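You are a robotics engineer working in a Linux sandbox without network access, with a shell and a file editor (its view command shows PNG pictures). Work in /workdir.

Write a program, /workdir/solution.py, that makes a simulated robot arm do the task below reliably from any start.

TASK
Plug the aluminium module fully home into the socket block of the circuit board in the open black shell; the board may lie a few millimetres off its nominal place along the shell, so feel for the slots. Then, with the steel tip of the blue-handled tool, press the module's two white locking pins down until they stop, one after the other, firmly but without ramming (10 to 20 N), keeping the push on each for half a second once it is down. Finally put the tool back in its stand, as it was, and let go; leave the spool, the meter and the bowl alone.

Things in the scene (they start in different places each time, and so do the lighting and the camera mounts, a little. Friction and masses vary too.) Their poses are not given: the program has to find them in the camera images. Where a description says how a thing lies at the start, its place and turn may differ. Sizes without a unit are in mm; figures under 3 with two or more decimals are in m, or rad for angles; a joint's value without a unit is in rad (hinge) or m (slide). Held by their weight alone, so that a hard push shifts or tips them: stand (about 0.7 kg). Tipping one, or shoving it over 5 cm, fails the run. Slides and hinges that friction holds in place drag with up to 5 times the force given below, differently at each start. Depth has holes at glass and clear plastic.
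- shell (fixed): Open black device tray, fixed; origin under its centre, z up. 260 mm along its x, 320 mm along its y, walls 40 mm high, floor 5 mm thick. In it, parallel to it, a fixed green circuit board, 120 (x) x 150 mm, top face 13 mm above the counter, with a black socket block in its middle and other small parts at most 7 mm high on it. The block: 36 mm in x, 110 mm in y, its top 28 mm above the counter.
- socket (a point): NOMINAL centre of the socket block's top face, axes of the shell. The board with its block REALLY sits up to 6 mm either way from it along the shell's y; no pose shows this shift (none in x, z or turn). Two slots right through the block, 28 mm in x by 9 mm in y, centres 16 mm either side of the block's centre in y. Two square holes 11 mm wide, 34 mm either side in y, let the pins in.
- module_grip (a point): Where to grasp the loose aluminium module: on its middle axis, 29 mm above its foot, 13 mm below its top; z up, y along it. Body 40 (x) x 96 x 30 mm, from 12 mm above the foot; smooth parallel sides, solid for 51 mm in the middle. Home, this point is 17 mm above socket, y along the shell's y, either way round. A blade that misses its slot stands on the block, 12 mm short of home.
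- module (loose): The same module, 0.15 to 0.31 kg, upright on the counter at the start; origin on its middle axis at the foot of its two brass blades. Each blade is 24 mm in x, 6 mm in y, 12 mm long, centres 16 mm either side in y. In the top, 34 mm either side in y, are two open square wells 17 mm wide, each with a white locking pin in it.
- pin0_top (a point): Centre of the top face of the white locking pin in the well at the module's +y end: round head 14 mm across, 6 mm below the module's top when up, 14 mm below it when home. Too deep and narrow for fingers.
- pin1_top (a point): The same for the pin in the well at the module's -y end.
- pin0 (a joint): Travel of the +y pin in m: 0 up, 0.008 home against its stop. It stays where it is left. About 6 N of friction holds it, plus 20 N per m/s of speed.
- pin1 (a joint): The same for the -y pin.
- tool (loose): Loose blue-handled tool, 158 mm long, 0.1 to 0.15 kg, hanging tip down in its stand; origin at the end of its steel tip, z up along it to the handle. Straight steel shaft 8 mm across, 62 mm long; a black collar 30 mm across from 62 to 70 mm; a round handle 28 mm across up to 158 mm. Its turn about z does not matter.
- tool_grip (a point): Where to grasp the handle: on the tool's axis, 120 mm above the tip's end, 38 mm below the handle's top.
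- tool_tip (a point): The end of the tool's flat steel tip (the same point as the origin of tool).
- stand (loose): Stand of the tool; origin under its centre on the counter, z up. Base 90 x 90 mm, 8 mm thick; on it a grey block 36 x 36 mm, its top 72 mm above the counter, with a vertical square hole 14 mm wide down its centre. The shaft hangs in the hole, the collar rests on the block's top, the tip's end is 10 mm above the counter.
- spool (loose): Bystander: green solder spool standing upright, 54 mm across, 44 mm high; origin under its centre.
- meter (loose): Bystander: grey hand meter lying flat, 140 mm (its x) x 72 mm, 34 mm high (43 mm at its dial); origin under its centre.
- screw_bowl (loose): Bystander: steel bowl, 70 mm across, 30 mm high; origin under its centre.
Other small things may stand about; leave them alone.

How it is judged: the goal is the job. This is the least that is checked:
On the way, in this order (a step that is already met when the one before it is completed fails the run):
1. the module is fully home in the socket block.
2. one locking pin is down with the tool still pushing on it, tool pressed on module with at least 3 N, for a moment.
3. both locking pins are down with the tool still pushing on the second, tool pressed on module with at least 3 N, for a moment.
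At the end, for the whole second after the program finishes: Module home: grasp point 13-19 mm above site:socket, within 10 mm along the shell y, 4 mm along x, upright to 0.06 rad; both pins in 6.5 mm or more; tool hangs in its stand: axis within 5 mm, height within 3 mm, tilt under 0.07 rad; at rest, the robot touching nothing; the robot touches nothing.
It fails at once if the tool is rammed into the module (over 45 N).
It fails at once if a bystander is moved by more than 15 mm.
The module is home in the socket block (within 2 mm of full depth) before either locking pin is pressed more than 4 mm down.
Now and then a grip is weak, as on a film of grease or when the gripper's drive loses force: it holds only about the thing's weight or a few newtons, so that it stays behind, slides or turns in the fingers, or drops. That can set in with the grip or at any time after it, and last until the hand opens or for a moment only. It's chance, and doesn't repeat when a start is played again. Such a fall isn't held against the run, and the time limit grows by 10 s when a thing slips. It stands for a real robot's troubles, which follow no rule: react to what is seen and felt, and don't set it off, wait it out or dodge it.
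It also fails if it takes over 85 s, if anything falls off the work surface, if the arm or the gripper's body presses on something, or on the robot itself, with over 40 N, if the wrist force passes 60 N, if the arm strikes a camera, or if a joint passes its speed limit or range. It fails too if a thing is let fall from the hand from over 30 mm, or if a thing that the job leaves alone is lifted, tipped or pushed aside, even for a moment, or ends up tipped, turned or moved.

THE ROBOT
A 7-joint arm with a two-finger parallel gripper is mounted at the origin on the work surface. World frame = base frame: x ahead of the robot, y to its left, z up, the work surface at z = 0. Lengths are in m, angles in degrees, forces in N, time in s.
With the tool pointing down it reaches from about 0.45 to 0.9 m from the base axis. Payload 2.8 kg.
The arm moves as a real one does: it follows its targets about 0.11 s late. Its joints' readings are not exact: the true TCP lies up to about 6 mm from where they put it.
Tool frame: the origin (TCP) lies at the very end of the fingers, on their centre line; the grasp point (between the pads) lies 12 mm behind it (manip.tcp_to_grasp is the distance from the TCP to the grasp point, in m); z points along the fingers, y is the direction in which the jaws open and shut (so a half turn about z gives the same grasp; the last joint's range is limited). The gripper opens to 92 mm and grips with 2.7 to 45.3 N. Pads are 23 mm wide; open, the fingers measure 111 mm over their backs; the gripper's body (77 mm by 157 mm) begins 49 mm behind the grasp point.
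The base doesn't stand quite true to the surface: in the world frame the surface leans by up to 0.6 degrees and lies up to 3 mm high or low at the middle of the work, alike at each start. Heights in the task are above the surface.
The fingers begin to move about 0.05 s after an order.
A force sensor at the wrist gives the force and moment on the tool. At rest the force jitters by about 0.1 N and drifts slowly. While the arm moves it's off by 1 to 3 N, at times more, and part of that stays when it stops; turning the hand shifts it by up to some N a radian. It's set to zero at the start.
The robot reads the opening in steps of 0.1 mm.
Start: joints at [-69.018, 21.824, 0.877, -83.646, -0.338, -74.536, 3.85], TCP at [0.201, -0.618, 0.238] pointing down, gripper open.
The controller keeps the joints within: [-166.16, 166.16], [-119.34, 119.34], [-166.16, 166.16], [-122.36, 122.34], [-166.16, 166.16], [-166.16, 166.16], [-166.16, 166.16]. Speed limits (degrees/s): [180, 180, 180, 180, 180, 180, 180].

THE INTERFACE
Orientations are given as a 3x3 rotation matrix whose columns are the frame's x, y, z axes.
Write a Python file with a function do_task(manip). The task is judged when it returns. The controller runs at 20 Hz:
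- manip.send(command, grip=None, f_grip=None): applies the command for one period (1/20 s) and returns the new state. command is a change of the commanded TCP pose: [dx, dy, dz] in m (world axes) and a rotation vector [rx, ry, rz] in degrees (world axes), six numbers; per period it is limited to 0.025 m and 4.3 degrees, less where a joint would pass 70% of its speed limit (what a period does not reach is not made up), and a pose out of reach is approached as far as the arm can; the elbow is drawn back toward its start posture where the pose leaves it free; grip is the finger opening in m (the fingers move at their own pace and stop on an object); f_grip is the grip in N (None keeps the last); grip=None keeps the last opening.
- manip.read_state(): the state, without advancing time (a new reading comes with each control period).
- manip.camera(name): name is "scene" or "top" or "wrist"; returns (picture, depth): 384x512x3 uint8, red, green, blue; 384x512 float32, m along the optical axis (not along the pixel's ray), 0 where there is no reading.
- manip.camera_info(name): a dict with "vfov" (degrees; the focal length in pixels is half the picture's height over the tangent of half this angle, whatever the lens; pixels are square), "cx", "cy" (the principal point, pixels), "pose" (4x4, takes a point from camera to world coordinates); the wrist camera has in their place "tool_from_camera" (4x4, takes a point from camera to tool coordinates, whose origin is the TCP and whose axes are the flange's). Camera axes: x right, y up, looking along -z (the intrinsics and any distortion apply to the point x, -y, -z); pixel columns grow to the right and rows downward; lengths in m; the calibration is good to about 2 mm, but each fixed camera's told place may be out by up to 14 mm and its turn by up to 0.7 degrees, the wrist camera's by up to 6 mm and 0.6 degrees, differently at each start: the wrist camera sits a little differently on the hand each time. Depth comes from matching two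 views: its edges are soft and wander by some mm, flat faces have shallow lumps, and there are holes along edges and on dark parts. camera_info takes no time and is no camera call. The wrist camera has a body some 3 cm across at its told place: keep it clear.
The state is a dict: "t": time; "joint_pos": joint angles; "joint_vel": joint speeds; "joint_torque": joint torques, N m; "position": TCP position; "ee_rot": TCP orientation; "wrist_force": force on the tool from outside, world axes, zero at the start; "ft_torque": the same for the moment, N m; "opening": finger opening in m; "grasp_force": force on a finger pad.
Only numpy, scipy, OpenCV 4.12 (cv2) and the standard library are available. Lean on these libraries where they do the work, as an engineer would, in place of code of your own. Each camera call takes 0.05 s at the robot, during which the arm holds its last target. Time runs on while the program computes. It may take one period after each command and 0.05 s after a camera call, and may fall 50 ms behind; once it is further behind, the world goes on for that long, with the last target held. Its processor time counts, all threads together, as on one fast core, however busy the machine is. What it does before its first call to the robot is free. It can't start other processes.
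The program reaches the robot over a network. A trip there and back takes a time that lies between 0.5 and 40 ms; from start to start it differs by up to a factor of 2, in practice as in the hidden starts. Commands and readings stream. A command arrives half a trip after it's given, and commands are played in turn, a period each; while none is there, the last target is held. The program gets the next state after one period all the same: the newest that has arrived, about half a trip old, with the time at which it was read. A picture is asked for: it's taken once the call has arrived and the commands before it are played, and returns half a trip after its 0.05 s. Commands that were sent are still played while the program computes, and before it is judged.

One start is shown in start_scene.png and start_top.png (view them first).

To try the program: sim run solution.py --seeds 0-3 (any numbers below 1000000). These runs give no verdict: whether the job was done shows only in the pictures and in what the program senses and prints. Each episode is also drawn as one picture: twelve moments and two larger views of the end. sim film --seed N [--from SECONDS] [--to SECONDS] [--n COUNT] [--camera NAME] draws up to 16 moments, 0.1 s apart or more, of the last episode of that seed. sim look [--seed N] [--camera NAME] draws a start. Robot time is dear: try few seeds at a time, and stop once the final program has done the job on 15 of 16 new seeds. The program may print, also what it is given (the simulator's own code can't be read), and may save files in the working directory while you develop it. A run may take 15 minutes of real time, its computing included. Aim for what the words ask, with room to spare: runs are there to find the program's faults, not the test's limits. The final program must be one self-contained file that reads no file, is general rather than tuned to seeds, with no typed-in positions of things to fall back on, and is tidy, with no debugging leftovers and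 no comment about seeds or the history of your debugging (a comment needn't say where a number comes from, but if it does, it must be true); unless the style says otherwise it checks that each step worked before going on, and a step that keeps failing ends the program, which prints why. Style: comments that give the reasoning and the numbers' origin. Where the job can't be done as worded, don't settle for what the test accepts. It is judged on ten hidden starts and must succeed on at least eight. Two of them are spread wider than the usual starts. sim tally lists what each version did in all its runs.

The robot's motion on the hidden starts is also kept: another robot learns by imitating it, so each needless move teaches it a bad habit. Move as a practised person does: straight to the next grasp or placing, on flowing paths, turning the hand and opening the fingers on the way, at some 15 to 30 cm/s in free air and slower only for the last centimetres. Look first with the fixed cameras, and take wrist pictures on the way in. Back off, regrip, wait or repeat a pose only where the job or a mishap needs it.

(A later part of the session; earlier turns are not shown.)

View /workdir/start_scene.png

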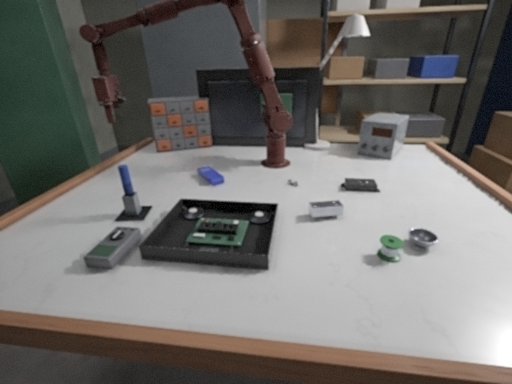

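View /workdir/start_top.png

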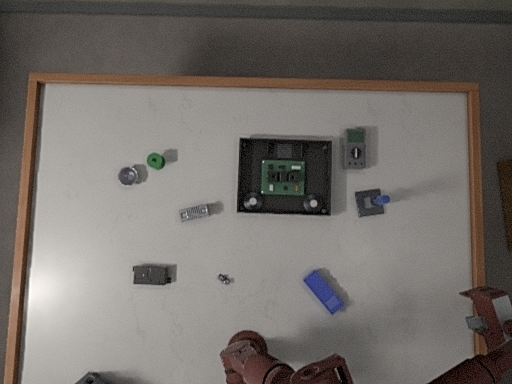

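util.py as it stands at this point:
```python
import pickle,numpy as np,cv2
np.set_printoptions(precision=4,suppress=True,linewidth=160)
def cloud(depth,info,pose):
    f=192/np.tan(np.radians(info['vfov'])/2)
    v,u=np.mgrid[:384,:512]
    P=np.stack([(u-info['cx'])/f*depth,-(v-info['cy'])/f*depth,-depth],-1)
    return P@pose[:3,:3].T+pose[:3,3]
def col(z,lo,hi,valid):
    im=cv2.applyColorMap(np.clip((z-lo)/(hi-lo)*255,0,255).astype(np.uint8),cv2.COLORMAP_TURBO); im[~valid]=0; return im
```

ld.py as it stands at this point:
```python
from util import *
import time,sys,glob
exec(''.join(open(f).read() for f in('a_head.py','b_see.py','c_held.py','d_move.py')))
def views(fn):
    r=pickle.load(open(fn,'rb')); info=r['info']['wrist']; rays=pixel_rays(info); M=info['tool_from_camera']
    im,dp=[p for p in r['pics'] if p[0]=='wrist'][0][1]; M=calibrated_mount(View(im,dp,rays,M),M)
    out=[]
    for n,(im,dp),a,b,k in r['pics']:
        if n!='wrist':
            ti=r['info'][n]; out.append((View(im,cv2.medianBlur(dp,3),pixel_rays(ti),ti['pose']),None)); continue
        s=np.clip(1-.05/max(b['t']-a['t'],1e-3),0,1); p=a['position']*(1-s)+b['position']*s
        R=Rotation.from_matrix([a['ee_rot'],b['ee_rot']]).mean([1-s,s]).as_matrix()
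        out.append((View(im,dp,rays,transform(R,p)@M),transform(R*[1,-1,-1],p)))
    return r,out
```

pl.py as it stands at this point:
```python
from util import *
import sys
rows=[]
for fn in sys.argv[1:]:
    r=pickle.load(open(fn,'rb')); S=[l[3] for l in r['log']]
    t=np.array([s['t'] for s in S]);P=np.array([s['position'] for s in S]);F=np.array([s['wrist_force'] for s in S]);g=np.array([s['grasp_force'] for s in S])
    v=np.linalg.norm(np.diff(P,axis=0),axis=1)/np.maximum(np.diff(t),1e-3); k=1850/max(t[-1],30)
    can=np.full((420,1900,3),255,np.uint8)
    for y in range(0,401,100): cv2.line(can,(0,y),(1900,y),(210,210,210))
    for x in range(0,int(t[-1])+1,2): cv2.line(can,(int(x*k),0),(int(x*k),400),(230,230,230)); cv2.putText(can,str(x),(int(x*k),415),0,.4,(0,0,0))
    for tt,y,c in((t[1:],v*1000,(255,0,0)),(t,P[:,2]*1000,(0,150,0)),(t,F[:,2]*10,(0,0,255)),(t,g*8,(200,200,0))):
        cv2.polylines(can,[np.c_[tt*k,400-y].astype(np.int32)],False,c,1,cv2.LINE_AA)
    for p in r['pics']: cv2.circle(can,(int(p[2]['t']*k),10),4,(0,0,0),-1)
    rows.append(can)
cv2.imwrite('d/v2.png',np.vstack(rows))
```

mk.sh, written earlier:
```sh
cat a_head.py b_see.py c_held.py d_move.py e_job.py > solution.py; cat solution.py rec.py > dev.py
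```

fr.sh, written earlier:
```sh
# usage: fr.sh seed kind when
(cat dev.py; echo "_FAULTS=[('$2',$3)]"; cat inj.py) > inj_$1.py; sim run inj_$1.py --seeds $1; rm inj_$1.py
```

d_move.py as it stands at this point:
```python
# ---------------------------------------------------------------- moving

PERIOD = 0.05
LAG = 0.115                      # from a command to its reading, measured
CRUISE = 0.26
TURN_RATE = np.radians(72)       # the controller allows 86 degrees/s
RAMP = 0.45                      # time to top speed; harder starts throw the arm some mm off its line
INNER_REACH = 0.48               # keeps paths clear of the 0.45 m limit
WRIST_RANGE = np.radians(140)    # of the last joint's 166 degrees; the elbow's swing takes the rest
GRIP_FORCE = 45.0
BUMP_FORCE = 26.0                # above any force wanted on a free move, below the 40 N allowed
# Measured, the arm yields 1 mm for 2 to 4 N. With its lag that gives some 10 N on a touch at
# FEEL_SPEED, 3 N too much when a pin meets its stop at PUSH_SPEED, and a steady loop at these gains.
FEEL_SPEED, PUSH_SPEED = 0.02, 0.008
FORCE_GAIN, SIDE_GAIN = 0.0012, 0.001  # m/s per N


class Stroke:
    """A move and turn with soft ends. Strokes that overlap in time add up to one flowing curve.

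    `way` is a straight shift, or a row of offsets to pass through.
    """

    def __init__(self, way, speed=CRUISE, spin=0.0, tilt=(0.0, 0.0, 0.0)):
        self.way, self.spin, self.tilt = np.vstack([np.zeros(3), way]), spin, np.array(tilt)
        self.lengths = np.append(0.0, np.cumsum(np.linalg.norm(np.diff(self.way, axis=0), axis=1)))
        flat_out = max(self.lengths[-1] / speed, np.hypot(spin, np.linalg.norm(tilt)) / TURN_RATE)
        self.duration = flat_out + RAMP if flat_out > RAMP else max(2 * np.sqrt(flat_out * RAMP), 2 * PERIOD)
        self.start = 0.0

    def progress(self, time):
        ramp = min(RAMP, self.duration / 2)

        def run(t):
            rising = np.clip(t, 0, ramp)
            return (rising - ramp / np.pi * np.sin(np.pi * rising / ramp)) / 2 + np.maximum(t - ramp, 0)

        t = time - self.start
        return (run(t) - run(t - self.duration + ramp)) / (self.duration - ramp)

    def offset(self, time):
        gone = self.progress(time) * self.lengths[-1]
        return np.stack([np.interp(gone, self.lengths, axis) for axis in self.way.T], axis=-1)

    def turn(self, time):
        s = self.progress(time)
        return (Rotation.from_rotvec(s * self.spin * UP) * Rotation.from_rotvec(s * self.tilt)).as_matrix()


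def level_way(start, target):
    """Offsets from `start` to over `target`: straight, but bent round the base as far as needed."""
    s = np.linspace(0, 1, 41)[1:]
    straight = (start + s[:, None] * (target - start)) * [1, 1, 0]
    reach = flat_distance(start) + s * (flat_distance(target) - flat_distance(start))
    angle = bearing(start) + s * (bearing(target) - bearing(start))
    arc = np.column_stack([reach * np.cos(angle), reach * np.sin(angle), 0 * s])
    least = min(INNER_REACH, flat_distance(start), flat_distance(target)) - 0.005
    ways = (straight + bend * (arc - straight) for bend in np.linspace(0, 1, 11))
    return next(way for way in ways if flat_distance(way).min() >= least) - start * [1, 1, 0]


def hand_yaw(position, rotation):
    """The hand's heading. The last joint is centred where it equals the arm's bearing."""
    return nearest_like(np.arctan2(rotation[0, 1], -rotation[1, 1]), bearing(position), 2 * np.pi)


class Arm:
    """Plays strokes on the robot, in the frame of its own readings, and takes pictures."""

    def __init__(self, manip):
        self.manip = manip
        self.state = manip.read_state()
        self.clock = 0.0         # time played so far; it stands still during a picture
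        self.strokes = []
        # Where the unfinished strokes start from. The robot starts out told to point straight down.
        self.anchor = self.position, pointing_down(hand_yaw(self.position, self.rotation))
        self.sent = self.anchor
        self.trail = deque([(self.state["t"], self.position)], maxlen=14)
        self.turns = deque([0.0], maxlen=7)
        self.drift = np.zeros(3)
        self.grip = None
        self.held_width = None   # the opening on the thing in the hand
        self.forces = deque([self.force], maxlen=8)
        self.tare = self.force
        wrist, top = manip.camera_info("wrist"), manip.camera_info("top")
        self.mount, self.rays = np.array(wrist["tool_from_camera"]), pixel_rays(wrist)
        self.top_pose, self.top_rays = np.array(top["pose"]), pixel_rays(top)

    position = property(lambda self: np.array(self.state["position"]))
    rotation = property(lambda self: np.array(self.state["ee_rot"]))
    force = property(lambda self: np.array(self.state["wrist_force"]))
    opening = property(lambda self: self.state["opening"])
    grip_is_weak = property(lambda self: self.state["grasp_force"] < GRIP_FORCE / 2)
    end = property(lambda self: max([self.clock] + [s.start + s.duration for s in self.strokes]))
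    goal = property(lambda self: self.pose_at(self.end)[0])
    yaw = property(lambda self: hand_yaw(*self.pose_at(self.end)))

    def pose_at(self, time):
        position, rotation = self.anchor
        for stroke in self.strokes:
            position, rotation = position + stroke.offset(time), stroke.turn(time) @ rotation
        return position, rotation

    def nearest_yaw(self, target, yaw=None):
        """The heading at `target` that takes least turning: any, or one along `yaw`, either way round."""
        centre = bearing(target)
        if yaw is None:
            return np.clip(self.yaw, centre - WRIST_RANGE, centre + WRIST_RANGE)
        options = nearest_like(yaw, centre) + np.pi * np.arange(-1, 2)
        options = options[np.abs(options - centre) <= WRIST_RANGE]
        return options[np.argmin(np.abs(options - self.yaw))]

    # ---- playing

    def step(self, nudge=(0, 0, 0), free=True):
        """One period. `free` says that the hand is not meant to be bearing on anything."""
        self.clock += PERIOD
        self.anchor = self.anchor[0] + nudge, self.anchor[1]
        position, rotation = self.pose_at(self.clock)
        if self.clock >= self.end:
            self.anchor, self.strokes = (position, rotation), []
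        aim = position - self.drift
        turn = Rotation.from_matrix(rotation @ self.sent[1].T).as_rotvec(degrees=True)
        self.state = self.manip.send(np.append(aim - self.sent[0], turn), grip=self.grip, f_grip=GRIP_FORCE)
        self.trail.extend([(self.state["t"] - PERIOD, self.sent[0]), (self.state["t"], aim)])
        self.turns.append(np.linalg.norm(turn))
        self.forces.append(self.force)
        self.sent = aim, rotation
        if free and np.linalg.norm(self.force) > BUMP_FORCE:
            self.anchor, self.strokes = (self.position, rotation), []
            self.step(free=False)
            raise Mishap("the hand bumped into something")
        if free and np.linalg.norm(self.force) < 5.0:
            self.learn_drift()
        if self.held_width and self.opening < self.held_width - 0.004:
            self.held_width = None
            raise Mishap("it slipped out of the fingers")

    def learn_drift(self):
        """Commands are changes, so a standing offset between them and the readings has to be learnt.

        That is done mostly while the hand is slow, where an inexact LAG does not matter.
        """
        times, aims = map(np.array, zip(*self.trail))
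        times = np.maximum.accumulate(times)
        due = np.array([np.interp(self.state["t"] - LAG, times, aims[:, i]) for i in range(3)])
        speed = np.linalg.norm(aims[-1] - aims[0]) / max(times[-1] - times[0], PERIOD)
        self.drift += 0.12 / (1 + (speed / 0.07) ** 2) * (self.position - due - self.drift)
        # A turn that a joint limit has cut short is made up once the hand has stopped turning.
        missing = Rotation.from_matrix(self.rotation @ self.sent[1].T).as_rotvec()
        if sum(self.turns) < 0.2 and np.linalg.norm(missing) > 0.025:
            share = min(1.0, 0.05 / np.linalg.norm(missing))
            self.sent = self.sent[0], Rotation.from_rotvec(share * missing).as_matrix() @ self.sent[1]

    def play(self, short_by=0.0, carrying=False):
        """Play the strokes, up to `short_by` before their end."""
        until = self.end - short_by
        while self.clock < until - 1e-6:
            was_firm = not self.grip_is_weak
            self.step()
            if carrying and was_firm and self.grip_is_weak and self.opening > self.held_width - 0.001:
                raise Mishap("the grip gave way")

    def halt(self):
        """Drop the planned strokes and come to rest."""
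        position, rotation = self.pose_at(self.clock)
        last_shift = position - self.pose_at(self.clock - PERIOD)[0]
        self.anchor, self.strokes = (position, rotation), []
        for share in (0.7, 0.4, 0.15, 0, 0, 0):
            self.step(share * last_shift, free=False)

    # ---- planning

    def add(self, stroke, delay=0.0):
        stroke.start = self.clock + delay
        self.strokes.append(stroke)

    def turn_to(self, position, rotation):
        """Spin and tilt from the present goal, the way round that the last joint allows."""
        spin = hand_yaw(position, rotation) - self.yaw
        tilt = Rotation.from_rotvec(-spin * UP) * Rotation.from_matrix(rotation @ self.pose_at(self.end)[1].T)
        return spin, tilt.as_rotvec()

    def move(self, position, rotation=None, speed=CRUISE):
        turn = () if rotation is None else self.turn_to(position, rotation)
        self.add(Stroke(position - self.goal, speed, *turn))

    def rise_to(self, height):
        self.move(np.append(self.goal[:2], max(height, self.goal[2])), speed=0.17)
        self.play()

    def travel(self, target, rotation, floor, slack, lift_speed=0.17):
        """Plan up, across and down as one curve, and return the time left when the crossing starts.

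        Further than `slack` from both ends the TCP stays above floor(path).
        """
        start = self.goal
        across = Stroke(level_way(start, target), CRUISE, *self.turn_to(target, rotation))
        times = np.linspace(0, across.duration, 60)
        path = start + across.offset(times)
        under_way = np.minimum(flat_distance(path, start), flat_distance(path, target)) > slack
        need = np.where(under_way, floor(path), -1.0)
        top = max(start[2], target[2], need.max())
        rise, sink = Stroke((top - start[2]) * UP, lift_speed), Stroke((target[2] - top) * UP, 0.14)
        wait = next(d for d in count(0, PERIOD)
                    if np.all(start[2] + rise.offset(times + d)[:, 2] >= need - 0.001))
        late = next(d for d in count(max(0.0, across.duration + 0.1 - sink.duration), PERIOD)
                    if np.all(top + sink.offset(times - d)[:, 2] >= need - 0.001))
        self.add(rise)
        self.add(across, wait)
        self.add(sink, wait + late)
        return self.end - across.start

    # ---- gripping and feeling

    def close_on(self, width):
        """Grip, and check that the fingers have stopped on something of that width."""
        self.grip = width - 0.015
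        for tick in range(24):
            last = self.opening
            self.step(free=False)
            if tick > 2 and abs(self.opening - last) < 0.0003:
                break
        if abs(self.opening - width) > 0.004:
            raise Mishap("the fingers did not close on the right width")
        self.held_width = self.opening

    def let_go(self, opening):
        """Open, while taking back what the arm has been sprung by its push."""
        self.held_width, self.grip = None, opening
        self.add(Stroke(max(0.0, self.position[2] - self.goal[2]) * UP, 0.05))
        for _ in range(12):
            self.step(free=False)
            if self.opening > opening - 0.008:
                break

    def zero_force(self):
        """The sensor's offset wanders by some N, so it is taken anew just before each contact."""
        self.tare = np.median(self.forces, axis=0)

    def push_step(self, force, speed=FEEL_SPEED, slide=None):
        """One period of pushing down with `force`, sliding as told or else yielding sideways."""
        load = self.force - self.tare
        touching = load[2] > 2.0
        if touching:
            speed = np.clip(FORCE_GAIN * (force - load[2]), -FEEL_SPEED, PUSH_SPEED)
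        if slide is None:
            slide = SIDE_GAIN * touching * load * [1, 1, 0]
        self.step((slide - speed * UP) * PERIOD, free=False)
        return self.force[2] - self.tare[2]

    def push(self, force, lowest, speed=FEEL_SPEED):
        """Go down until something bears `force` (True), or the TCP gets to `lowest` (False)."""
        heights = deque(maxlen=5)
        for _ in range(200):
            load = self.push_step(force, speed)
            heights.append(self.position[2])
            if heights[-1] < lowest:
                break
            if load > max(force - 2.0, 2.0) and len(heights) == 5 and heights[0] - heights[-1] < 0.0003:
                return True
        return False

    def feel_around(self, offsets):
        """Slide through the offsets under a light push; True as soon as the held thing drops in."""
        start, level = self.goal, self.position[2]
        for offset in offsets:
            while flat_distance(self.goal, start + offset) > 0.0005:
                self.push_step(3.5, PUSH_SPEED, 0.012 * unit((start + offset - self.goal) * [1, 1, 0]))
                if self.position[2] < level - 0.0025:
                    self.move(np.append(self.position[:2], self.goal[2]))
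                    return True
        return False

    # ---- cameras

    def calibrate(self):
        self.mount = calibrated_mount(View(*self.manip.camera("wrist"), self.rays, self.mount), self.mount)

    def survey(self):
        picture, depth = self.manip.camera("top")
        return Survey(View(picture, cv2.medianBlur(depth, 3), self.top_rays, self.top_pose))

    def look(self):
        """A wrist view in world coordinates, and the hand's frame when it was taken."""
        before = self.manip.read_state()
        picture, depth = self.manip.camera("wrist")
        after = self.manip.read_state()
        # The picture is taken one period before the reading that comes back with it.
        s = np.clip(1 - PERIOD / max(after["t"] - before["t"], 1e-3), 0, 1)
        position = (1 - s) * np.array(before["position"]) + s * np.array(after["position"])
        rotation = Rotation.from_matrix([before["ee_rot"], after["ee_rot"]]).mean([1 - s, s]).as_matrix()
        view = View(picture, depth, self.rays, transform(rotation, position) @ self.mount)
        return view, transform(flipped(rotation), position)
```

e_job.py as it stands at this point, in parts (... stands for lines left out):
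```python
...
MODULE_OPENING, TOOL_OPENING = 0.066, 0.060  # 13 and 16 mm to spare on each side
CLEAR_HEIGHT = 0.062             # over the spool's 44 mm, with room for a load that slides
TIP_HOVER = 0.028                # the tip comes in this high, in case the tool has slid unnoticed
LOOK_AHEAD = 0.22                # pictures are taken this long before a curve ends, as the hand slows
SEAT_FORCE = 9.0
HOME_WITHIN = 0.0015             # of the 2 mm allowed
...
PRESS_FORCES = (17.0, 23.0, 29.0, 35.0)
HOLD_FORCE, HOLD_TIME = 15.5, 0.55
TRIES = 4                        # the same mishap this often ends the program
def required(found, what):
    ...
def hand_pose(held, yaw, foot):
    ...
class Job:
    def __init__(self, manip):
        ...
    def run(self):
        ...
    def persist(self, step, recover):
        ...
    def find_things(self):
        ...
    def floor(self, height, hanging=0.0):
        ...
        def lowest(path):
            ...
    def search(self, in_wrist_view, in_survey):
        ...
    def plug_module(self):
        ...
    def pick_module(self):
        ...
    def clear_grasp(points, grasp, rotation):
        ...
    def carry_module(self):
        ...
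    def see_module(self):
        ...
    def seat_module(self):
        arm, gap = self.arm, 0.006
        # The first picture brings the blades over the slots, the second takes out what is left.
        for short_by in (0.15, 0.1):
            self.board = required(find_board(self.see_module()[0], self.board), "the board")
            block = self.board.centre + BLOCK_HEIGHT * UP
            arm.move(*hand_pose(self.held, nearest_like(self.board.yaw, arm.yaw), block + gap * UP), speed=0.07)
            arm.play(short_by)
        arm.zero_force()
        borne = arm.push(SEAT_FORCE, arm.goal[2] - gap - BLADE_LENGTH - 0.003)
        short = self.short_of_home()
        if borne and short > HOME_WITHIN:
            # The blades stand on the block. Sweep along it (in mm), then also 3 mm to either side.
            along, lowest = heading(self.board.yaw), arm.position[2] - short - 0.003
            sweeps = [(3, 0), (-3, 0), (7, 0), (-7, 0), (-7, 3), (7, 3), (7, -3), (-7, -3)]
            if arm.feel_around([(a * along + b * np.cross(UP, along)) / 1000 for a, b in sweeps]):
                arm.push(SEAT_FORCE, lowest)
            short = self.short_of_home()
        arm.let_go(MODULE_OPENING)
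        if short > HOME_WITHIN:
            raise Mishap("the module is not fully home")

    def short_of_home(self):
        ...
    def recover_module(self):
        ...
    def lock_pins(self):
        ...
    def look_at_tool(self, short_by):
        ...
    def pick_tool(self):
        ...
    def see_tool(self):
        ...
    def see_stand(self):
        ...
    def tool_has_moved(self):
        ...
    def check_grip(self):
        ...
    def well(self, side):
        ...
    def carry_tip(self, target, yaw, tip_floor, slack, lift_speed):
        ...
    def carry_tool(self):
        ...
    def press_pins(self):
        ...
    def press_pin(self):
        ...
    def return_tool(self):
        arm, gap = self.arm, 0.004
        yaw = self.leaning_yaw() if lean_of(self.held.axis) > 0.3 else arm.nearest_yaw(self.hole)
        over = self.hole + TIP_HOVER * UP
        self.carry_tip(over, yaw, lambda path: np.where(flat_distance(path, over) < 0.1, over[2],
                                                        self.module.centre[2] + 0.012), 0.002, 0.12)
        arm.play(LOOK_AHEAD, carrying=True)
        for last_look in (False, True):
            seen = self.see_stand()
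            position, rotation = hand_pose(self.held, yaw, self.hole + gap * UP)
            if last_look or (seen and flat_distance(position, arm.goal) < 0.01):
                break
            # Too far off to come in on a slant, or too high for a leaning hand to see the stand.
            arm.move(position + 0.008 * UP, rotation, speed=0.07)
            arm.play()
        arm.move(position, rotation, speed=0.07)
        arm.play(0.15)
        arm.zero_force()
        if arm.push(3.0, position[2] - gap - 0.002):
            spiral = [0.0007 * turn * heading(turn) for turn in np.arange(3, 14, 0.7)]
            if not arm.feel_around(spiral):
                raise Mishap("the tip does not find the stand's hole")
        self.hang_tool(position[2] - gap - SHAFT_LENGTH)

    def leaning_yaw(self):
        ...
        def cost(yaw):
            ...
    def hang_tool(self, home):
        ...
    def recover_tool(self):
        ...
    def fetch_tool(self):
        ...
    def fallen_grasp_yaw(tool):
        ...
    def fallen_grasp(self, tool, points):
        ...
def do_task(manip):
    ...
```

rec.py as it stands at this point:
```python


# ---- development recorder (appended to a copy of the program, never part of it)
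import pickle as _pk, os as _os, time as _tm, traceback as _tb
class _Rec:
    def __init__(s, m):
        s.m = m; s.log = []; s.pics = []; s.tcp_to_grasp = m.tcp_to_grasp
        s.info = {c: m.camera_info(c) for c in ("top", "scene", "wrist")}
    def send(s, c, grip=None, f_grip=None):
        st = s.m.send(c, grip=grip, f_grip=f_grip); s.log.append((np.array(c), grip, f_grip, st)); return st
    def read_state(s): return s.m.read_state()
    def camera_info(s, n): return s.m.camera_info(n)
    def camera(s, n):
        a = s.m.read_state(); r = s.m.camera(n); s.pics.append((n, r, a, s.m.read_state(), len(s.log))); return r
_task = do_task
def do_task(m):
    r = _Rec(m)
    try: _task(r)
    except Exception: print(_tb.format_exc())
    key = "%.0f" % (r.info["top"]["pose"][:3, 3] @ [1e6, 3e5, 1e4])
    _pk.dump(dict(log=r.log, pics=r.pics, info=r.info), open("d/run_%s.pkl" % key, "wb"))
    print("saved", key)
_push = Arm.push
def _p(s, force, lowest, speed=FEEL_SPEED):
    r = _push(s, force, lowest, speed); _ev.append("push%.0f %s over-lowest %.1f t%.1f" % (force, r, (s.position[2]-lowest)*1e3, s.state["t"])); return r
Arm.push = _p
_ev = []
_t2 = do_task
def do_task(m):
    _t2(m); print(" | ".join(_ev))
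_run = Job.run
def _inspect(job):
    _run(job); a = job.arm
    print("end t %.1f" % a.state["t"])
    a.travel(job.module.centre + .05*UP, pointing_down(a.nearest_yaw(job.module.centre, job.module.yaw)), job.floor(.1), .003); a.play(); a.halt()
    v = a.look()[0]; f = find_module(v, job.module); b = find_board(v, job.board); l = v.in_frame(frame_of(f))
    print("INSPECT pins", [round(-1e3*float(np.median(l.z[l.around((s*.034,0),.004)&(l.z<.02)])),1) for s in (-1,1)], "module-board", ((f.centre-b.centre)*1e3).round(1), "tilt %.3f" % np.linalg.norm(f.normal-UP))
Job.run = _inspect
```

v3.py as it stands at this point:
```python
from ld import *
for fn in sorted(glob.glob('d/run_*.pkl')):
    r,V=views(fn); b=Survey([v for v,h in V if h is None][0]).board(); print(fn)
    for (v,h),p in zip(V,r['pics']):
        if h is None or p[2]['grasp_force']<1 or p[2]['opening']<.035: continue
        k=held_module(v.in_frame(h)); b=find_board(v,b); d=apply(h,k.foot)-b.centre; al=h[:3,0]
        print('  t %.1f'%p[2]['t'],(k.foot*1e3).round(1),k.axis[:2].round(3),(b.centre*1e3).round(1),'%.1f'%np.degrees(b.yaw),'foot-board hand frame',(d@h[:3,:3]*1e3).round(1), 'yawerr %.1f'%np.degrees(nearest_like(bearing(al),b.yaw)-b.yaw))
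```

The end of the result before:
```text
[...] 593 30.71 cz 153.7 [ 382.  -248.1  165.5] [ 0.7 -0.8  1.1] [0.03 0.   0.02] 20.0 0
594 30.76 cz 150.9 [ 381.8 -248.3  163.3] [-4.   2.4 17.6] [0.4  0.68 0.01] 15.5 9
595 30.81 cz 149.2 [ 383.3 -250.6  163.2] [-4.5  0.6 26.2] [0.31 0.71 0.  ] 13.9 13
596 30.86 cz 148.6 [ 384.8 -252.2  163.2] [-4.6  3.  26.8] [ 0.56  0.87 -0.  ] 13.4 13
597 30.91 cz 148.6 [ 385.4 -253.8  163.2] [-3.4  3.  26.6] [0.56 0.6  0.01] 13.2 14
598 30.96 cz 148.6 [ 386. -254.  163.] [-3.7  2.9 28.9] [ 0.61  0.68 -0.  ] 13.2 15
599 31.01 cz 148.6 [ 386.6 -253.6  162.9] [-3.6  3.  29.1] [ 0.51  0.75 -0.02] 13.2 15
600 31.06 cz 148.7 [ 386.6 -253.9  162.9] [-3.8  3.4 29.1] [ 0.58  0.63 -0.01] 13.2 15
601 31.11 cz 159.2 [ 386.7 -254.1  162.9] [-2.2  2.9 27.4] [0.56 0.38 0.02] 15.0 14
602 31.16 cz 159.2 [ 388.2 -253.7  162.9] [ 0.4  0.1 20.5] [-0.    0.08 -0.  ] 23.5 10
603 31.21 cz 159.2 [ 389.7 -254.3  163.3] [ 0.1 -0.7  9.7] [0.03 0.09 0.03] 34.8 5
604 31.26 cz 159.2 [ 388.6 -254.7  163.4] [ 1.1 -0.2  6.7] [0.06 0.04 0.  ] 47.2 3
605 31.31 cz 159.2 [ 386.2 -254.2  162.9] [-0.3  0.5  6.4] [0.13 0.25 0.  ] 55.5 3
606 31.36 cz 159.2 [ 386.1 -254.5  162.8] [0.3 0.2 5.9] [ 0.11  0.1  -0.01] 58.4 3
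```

```bash
cd /workdir; cat > v3.py <<'E'
from util import *
import glob
rows=[]
for fn in ['d/run_438329.pkl','d/run_426188.pkl','d/run_439238.pkl','d/run_431511.pkl']:
    r=pickle.load(open(fn,'rb')); t=np.array([l[3]['t'] for l in r['log']]); C=np.cumsum([l[0][:3] for l in r['log']],0)+r['pics'][0][2]['position']; M=np.array([l[3]['position'] for l in r['log']])
    tt=np.maximum.accumulate(np.c_[t-.05,t].ravel()); CC=np.stack([np.vstack([C[0],C[:-1]]),C],1).reshape(-1,3)
    E=M-np.stack([np.interp(t-.115,tt+np.arange(len(tt))*1e-9,CC[:,i]) for i in range(3)],1)
    d=np.zeros(3);D=[]
    for i in range(len(t)):
        j=max(i-7,0); sp=np.linalg.norm(C[i]-C[j])/max(t[i]-t[j],.05)
        if abs(r['log'][i][3]['wrist_force'][2])<5: d=d+.12/(1+(sp/.07)**2)*(E[i]-d)
        D.append(d)
    D=np.array(D); n=t<20
    can=np.full((480,2000,3),255,np.uint8)
    for y in range(0,480,40): cv2.line(can,(0,y),(2000,y),(150,150,150) if y==240 else (225,225,225))
    for i,c in enumerate([(0,0,255),(0,160,0),(255,0,0)]):
        cv2.polylines(can,[np.c_[t*100,240-E[:,i]*4e4][n].astype(np.int32)],False,c,2)
        cv2.polylines(can,[np.c_[t*100,240-D[:,i]*4e4][n].astype(np.int32)],False,c,1)
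    for p in r['pics']: cv2.circle(can,(int(p[2]['t']*100),10),5,(0,0,0),-1)
    rows.append(can)
cv2.imwrite('d/v.png',np.vstack(rows))
E
python3 v3.py
```

View /workdir/d/v.png

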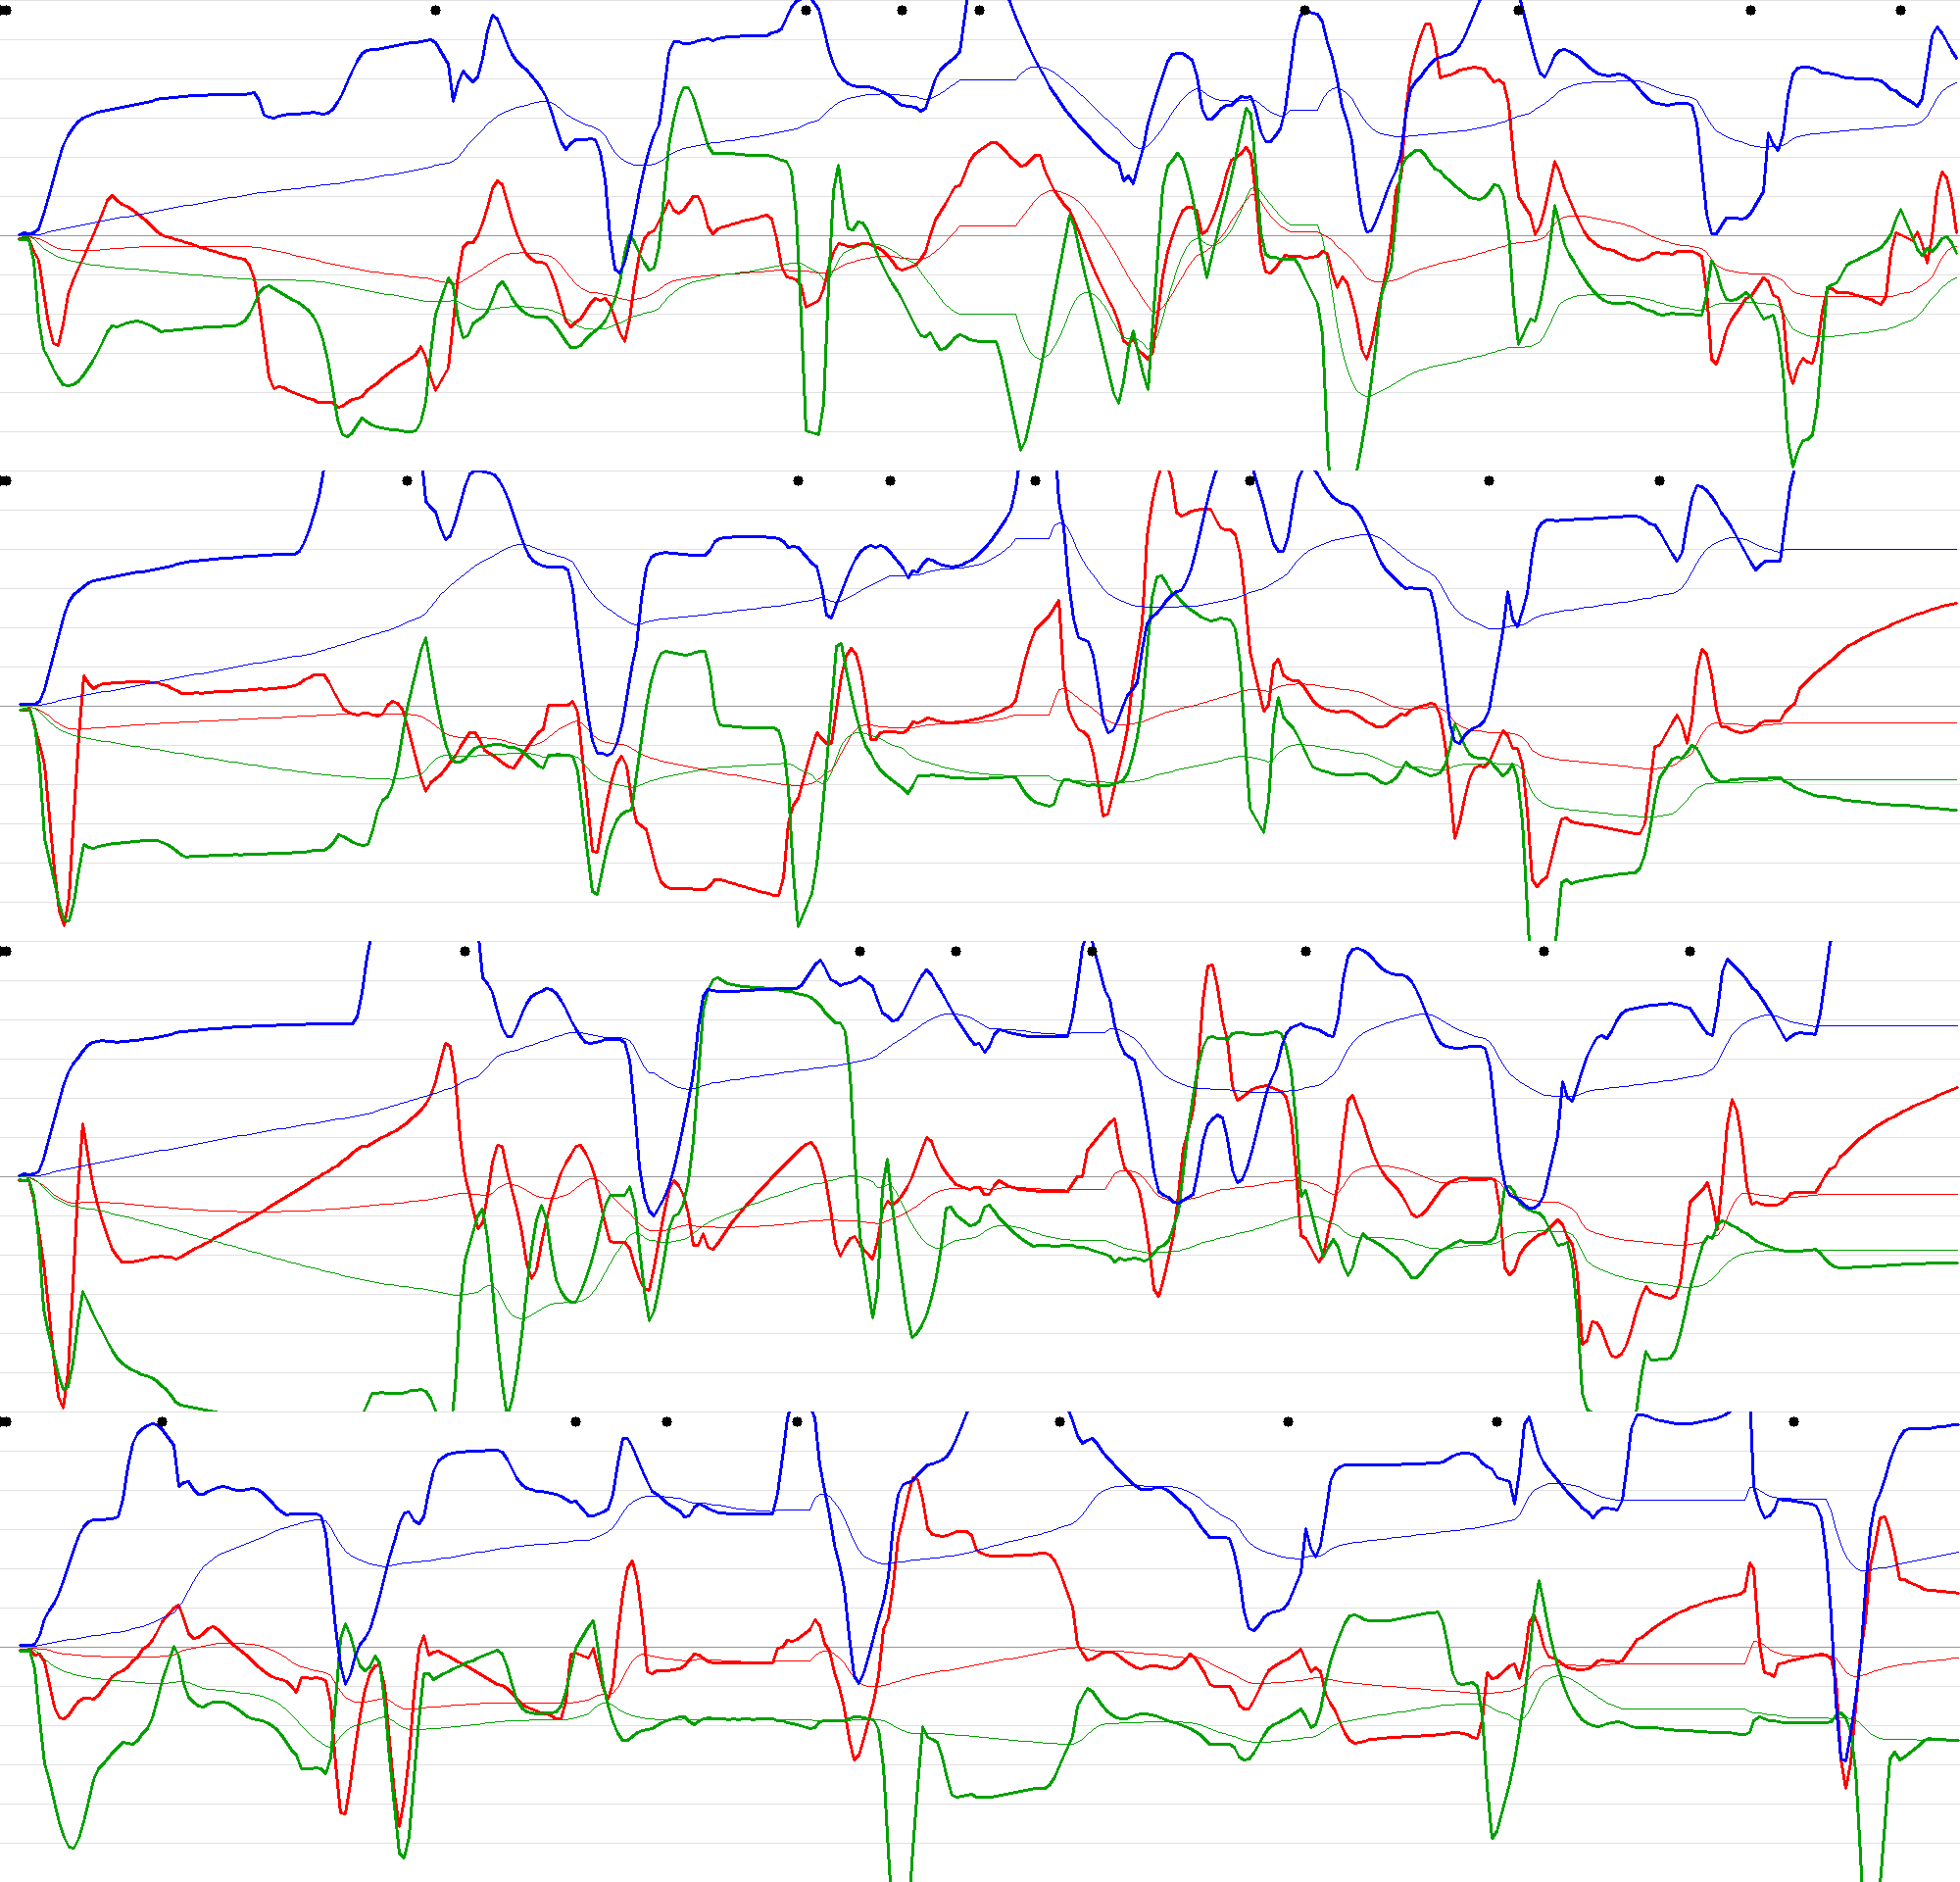

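```bash
cd /workdir; python3 - <<'E'
s=open('d_move.py').read()
s=s.replace("self.drift += 0.12 / (1 + (speed / 0.07) ** 2)","self.drift += 0.25 / (1 + (speed / 0.05) ** 2)")
s=s.replace("if free and np.linalg.norm(self.force) < 5.0:","if free and np.linalg.norm(self.force) < 6.0:  # more than a load's weight: still in contact")
s=s.replace('''            self.held_width = None
            raise Mishap("it slipped''','''            self.held_width, self.grip = None, self.held_width + 0.026  # or the fingers may land on it
            raise Mishap("it slipped''')
s=s.replace('''        self.anchor, self.strokes = (position, rotation), []
        for share''','''        last_shift[2] = max(last_shift[2], 0.0)
        self.anchor, self.strokes = (position, rotation), []
        for share''').replace("Drop the planned strokes and come to rest.","Drop the planned strokes and come to rest, going no lower.")
s=s.replace('''        """Commands are changes, so a standing offset between them and the readings has to be learnt.

        That is done mostly while the hand is slow, where an inexact LAG does not matter.''','''        """Track the offset between commands and readings, which wanders by a few mm, to take it out.

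        That is done mostly while the hand is slow, where an inexact LAG does not matter.''')
a=s.index('    def push_step'); b=s.index('    def feel_around')
s=s[:a]+'''    def push_step(self, force, speed=FEEL_SPEED, slide=None):
        """One period of pushing down with `force`, sliding as told or else yielding sideways."""
        load = self.force - self.tare
        if load[2] > TOUCH_FORCE:
            speed = np.clip(FORCE_GAIN * (force - load[2]), -FEEL_SPEED, PUSH_SPEED)
        touching = np.linalg.norm(load) > TOUCH_FORCE
        free = slide is None and not touching
        if slide is None:
            slide = SIDE_GAIN * touching * load * [1, 1, 0]
        self.step((slide - speed * UP) * PERIOD, free)
        return self.force[2] - self.tare[2]

    def push(self, force, lowest, speed=FEEL_SPEED, mouth=np.inf):
        """Go down until something bears `force` (True), or the TCP gets to `lowest` (False).

        Just above the TCP height `mouth`, where a narrow opening begins, the hand eases off
        for as long as it is not in line.
        """
        heights = deque(maxlen=5)
        for _ in range(200):
            astray = 0 < self.position[2] - mouth < 0.006 and flat_distance(self.position, self.goal) > 0.0008
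            load = self.push_step(force, speed / 5 if astray else speed)
            heights.append(self.position[2])
            if heights[-1] < lowest:
                break
            if load > max(force - 2.0, TOUCH_FORCE) and len(heights) == 5 and heights[0] - heights[-1] < 0.0003:
                return True
        return False

'''+s[b:]
s=s.replace("BUMP_FORCE = ","TOUCH_FORCE = 2.0                # above the sensor's error on a slow move\nBUMP_FORCE = ")
open('d_move.py','w').write(s)
s=open('e_job.py').read()
s=s.replace("borne = arm.push(SEAT_FORCE, arm.goal[2] - gap - BLADE_LENGTH - 0.003)","mouth = arm.goal[2] - gap\n        borne = arm.push(SEAT_FORCE, mouth - BLADE_LENGTH - 0.003, mouth=mouth)")
s=s.replace("if arm.push(3.0, position[2] - gap - 0.002):","mouth = position[2] - gap\n        if arm.push(3.0, mouth - 0.002, mouth=mouth):").replace("self.hang_tool(position[2] - gap - SHAFT_LENGTH)","self.hang_tool(mouth - SHAFT_LENGTH)")
open('e_job.py','w').write(s)
s=open('rec.py').read()
s=s.replace("def _p(s, force, lowest, speed=FEEL_SPEED):","def _p(s, force, lowest, **k):").replace("_push(s, force, lowest, speed)","_push(s, force, lowest, **k)").replace("Job.run = _inspect","if _os.path.exists('inspect'): Job.run = _inspect")
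open('rec.py','w').write(s)
E
sh mk.sh; rm d/run_*; sh fr.sh 28 dropT 10.3; sim run dev.py --seeds 30-34 | grep -v drawn; cat > v3.py <<'E'
from ld import *
for fn in sorted(glob.glob('d/run_*.pkl')):
    r,V=views(fn); b=Survey([v for v,h in V if h is None][0]).board(); o=[]
    for (v,h),p in zip(V,r['pics']):
        if h is None or p[2]['grasp_force']<1 or p[2]['opening']<.035: continue
        k=held_module(v.in_frame(h)); b=find_board(v,b) or b
    for c,g,f,s in r['log']:
        foot=s['position']+flipped(s['ee_rot'])@k.foot-b.centre
        if s['grasp_force']>1 and s['opening']>.035 and flat_distance(foot)<.01 and foot[2]<.0165:
            print(fn,'at mouth',(foot@flipped(s['ee_rot'])*1e3).round(1)); break
E
python3 v3.py;python3 pl.py $(ls -tr d/run_*.pkl | tail -4)
```

View /workdir/d/v2.png

```text
seed 28: ran (32.8 s)
  peaks (forces smoothed over 0.04 s; joint_speed as a share of its limit): {'wrist_N': 17.25, 'joint_speed': 0.23}
  printed:
    25.1 s: the grip gave way
    Done: the module is home, both pins are down, the tool is in its stand.
    saved 438329
    push9 True over-lowest 2.9 t10.9 | push17 True over-lowest 4.2 t20.5 | push17 True over-lowest 4.6 t24.2 | push3 False over-lowest -0.8 t28.8 | push3 True over-lowest 3.4 t30.3
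seed 28 drawn, picture: /workdir/pics/film_94_28.png
1 run
seed 30: ran (30.82 s)
  peaks (forces smoothed over 0.04 s; joint_speed as a share of its limit): {'wrist_N': 18.41, 'joint_speed': 0.26}
  printed:
    Done: the module is home, both pins are down, the tool is in its stand.
    saved 412575
    push9 True over-lowest 3.6 t8.2 | push17 True over-lowest 4.4 t18.3 | push17 True over-lowest 4.2 t22.5 | push3 False over-lowest -0.3 t26.7 | push3 True over-lowest 3.2 t28.2
seed 31: ran (29.34 s)
  peaks (forces smoothed over 0.04 s; joint_speed as a share of its limit): {'wrist_N': 18.53, 'joint_speed': 0.35}
  printed:
    Done: the module is home, both pins are down, the tool is in its stand.
    saved 429910
    push9 True over-lowest 3.5 t8.5 | push17 True over-lowest 4.3 t17.4 | push17 True over-lowest 4.2 t21.6 | push3 False over-lowest -0.1 t25.2 | push3 True over-lowest 3.2 t26.7
seed 32: ran (34.85 s)
  peaks (forces smoothed over 0.04 s; joint_speed as a share of its limit): {'wrist_N': 14.8, 'joint_speed': 0.25}
  printed:
    Done: the module is home, both pins are down, the tool is in its stand.
    saved 438033
    push9 True over-lowest 2.8 t11.7 | push17 True over-lowest 4.4 t21.7 | push17 True over-lowest 0.3 t26.4 | push3 False over-lowest -0.6 t30.8 | push3 True over-lowest 3.2 t32.2
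seed 33: ran (33.18 s)
  peaks (forces smoothed over 0.04 s; joint_speed as a share of its limit): {'wrist_N': 17.24, 'joint_speed': 0.21}
  printed:
    Done: the module is home, both pins are down, the tool is in its stand.
    saved 440544
    push9 True over-lowest 3.2 t10.4 | push17 True over-lowest 4.1 t20.7 | push17 True over-lowest 4.0 t24.9 | push3 False over-lowest -0.5 t29.0 | push3 True over-lowest 2.9 t30.5
seed 34: ran (32.26 s)
  peaks (forces smoothed over 0.04 s; joint_speed as a share of its limit): {'wrist_N': 19.85, 'joint_speed': 0.21}
  printed:
    Done: the module is home, both pins are down, the tool is in its stand.
    saved 416940
    push9 True over-lowest 3.2 t10.3 | push17 True over-lowest 4.1 t20.5 | push17 True over-lowest 4.0 t24.1 | push3 False over-lowest -0.7 t28.1 | push3 True over-lowest 2.7 t29.6
5 run
d/run_412575.pkl at mouth [ 0.6  0.4 16. ]
d/run_416940.pkl at mouth [ 1.5 -0.1 16.4]
d/run_429910.pkl at mouth [ 0.3 -0.3 16.4]
d/run_438033.pkl at mouth [ 0.3 -1.4 16.4]
d/run_438329.pkl at mouth [ 0.5  0.8 15.6]
d/run_440544.pkl at mouth [ 0.2  0.4 16.2]
```

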